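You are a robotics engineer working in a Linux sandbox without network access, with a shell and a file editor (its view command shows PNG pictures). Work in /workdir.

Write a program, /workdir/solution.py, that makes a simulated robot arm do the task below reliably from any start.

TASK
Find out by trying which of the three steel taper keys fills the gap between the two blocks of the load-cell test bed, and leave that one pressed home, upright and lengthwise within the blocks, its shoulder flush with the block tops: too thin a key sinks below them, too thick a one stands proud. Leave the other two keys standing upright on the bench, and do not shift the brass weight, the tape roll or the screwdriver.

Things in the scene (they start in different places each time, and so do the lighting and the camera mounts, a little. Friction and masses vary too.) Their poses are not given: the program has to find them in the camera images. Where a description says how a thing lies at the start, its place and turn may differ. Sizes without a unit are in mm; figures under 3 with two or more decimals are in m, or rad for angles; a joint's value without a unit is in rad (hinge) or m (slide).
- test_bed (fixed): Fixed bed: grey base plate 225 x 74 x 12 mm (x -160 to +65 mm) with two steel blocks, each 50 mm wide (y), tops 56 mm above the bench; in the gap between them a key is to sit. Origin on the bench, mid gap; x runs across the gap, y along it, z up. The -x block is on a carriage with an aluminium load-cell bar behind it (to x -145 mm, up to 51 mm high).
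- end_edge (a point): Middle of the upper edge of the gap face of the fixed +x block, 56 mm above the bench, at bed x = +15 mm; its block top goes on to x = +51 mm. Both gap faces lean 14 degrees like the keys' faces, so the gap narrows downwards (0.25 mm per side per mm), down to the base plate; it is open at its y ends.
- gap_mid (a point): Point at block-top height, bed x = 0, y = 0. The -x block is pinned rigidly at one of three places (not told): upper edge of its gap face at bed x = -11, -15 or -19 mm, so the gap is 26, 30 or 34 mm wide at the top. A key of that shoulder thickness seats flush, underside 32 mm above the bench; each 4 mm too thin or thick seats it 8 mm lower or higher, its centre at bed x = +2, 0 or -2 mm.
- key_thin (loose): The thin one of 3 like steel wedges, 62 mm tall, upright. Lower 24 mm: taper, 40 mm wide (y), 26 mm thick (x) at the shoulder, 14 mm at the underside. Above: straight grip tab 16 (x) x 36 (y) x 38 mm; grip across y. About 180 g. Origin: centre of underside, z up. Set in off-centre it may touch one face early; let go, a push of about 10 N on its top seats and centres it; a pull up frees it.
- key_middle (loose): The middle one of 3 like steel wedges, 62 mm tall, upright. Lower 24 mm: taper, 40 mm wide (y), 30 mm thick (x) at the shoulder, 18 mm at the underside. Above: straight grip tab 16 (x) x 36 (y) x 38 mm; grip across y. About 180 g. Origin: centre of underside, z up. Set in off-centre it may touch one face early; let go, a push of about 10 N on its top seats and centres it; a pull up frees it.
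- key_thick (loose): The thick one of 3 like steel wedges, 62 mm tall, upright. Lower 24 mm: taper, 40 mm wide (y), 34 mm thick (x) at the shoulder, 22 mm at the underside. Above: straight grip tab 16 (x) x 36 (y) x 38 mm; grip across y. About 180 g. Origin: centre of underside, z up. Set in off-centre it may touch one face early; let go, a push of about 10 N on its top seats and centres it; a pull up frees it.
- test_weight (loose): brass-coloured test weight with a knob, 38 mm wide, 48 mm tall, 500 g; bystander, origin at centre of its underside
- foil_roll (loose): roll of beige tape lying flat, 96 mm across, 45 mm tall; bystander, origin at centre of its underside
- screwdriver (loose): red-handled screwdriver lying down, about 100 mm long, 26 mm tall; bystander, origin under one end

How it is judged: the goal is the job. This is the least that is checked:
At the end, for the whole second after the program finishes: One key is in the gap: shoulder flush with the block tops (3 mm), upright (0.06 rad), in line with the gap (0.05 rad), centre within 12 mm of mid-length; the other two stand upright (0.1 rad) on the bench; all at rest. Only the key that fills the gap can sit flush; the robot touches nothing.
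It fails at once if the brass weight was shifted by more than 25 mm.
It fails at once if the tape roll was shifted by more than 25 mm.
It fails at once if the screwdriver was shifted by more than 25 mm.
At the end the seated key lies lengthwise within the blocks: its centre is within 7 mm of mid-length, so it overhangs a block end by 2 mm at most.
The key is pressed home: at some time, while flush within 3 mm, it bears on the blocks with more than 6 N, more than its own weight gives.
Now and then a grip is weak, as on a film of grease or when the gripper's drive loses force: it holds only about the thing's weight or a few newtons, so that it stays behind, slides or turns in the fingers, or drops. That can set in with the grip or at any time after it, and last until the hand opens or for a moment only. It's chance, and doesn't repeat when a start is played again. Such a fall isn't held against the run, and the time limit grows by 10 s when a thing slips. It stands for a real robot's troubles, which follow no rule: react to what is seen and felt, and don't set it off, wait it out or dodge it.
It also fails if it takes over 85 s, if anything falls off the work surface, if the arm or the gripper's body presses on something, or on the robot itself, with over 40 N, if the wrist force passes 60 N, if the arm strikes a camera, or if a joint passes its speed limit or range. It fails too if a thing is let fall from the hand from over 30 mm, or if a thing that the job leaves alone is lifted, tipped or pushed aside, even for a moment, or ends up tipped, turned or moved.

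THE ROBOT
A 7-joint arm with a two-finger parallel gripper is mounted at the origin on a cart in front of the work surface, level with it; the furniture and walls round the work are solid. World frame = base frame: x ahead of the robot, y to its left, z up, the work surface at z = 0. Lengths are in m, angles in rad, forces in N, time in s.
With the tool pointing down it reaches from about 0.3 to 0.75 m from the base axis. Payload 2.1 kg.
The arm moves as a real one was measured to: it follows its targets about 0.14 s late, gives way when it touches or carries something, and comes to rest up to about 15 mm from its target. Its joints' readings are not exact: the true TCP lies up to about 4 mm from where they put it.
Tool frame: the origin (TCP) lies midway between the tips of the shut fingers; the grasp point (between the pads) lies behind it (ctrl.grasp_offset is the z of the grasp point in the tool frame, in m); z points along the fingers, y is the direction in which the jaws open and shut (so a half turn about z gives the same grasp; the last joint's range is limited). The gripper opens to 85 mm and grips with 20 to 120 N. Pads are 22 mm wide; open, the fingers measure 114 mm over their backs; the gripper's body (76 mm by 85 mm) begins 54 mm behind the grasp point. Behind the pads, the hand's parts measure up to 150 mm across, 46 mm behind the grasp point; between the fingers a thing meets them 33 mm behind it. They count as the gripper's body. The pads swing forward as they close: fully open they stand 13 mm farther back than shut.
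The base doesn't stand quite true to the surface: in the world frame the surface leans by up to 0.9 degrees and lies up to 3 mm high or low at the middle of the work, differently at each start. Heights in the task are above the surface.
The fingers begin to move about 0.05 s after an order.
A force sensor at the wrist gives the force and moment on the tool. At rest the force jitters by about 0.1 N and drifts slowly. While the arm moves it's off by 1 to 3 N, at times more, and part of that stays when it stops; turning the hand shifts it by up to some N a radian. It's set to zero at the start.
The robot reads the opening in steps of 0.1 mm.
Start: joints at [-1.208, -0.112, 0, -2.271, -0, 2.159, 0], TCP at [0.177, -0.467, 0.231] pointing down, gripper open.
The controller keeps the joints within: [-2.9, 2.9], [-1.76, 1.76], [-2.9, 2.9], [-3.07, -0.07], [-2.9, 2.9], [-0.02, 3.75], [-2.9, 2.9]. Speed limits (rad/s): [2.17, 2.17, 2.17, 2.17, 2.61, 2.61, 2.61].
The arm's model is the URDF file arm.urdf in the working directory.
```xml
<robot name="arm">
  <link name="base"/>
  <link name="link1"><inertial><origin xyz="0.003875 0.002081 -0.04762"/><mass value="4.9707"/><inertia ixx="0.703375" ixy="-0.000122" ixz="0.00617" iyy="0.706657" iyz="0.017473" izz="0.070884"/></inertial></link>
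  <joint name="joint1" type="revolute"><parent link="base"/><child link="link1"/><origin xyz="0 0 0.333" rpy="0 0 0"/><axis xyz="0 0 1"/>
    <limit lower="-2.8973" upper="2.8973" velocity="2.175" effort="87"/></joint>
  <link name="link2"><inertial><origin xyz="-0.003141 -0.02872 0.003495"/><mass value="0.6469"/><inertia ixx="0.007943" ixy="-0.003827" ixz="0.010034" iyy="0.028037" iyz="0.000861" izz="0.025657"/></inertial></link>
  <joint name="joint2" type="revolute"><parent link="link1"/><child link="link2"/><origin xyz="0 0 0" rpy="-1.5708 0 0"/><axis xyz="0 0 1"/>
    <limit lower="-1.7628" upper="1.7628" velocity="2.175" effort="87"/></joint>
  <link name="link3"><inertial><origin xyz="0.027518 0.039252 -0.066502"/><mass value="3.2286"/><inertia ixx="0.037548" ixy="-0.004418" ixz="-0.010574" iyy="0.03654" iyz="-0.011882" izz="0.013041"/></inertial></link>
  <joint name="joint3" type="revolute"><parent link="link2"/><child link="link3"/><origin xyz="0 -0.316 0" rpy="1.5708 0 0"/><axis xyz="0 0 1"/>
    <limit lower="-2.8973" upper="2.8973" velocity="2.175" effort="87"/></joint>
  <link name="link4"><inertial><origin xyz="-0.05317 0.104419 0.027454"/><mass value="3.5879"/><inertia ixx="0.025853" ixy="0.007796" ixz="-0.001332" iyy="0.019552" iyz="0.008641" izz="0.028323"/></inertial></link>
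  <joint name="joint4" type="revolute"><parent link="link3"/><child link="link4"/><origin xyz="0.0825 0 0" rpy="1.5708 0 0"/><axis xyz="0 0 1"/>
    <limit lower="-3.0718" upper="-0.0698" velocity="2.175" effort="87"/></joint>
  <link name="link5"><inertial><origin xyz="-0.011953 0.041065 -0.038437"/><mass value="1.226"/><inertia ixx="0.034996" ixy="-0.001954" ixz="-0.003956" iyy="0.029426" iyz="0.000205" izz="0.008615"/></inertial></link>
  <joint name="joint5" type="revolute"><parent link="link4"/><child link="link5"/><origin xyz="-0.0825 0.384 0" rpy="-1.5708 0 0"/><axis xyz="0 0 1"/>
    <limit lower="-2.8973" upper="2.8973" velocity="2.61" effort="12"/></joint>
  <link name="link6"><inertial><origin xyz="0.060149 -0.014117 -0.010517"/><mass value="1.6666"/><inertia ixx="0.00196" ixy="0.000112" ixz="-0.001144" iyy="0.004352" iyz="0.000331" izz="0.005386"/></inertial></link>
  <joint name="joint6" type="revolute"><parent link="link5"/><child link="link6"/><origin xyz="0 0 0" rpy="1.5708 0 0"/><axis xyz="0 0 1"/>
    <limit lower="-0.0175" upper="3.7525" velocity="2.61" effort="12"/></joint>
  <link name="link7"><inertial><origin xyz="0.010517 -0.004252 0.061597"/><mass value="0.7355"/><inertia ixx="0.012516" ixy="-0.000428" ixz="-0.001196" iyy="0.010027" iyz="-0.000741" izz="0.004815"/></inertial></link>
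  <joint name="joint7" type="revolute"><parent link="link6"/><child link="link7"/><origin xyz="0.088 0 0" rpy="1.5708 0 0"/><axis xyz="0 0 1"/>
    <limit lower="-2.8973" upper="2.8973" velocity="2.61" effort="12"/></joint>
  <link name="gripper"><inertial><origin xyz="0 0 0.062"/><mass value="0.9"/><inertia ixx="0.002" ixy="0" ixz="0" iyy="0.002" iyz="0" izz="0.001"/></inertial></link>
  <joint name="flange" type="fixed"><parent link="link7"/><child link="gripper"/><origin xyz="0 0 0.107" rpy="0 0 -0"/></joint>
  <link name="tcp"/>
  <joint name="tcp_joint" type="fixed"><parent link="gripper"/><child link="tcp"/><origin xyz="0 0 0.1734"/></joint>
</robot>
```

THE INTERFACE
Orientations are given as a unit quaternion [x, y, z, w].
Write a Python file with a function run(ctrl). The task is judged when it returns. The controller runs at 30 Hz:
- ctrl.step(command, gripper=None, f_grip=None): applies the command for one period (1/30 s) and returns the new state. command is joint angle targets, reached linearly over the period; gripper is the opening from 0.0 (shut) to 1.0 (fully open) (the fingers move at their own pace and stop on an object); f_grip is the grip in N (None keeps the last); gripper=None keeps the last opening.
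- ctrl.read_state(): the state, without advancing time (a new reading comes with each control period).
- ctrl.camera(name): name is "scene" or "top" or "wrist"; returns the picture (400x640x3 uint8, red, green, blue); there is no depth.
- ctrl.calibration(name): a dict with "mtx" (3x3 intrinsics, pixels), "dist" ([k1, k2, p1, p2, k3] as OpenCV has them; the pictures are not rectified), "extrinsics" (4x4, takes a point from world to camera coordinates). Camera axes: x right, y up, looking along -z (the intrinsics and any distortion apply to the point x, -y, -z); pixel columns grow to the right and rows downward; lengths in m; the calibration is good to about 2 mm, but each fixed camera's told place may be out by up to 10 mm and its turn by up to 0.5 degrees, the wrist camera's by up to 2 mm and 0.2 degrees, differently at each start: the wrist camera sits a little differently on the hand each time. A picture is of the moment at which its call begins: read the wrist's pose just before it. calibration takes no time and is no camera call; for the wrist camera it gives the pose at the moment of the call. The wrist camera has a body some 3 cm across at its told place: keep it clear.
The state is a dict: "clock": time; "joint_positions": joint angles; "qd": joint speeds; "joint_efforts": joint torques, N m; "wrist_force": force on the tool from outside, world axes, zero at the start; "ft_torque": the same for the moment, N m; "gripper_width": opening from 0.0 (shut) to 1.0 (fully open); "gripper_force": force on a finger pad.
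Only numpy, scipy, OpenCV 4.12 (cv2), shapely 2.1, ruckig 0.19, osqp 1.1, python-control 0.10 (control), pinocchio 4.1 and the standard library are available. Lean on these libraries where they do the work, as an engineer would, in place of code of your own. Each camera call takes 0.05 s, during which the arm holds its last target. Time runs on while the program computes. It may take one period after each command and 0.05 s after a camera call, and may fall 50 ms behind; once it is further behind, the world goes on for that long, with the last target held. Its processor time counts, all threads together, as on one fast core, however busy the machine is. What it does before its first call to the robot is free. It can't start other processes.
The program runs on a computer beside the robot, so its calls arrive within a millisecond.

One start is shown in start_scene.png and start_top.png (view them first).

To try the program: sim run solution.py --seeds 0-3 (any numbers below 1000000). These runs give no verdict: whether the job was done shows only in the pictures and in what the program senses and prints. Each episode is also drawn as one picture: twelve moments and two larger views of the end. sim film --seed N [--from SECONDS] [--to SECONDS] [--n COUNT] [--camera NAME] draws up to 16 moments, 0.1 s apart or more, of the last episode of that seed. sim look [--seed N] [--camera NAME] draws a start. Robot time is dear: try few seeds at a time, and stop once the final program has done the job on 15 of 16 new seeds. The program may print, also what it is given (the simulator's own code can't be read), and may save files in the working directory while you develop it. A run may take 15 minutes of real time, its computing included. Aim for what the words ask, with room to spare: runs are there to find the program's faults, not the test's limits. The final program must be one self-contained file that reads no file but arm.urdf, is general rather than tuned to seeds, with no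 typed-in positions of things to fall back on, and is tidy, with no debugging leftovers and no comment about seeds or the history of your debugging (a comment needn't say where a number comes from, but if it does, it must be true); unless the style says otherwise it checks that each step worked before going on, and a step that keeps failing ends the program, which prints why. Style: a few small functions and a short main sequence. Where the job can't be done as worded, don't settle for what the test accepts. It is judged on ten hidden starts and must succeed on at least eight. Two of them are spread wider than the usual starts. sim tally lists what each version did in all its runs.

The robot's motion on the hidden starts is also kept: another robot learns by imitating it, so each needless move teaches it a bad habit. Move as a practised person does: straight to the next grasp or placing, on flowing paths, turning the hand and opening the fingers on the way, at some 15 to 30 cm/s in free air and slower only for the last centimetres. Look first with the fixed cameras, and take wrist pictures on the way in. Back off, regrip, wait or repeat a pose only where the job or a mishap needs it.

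View /workdir/start_scene.png

View /workdir/start_top.png

```bash
cd /workdir; ls -la; sim --help; nproc; python -V
```

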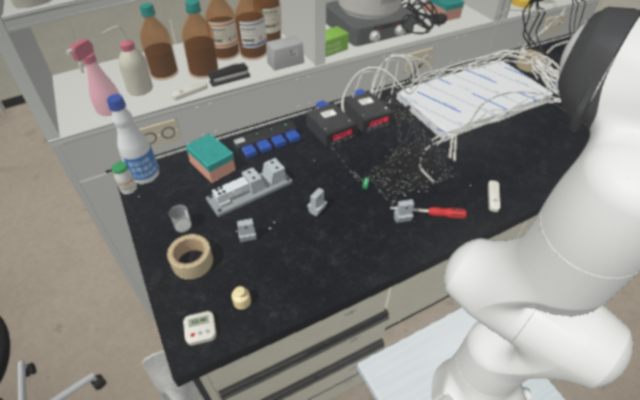

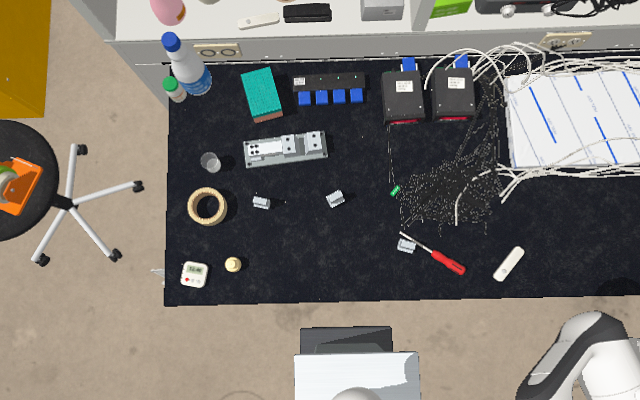

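```text
total 688
drwxr-xr-x  3 agent agent   4096 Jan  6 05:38 .
drwxr-xr-x 23 root  root    4096 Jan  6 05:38 ..
-rw-r--r--  1 agent agent   3563 Jan  1  1970 arm.urdf
drwxr-xr-x  2 agent agent   4096 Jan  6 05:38 pics
-rw-r--r--  1 agent agent 288081 Jan  1  1970 start_scene.png
-rw-r--r--  1 agent agent 397263 Jan  1  1970 start_top.png
usage: sim [-h] {run,look,film,tally} ...

positional arguments:
  {run,look,film,tally}

options:
  -h, --help            show this help message and exit
4
Python 3.13.15
```

```bash
cd /workdir; sim run --help; sim look --help; sim film --help; ls pics; for s in 0 1 2 3 4 5; do sim look --seed $s --camera top; done; sim look --seed 0 --camera wrist; ls pics
```

```text
usage: sim run [-h] [--seeds SEEDS] [--film] program

positional arguments:
  program

options:
  -h, --help     show this help message and exit
  --seeds SEEDS
  --film
usage: sim look [-h] [--seed SEED] [--camera CAMERA]

options:
  -h, --help       show this help message and exit
  --seed SEED
  --camera CAMERA
usage: sim film [-h] [--seed SEED] [--from START] [--to STOP] [--n N]
                [--camera CAMERA]

options:
  -h, --help       show this help message and exit
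  --seed SEED
  --from START
  --to STOP
  --n N
  --camera CAMERA
picture: /workdir/pics/look_1.png
picture: /workdir/pics/look_2.png
picture: /workdir/pics/look_3.png
picture: /workdir/pics/look_4.png
picture: /workdir/pics/look_5.png
picture: /workdir/pics/look_6.png
picture: /workdir/pics/look_7.png
look_1.png
look_2.png
look_3.png
look_4.png
look_5.png
look_6.png
look_7.png
```

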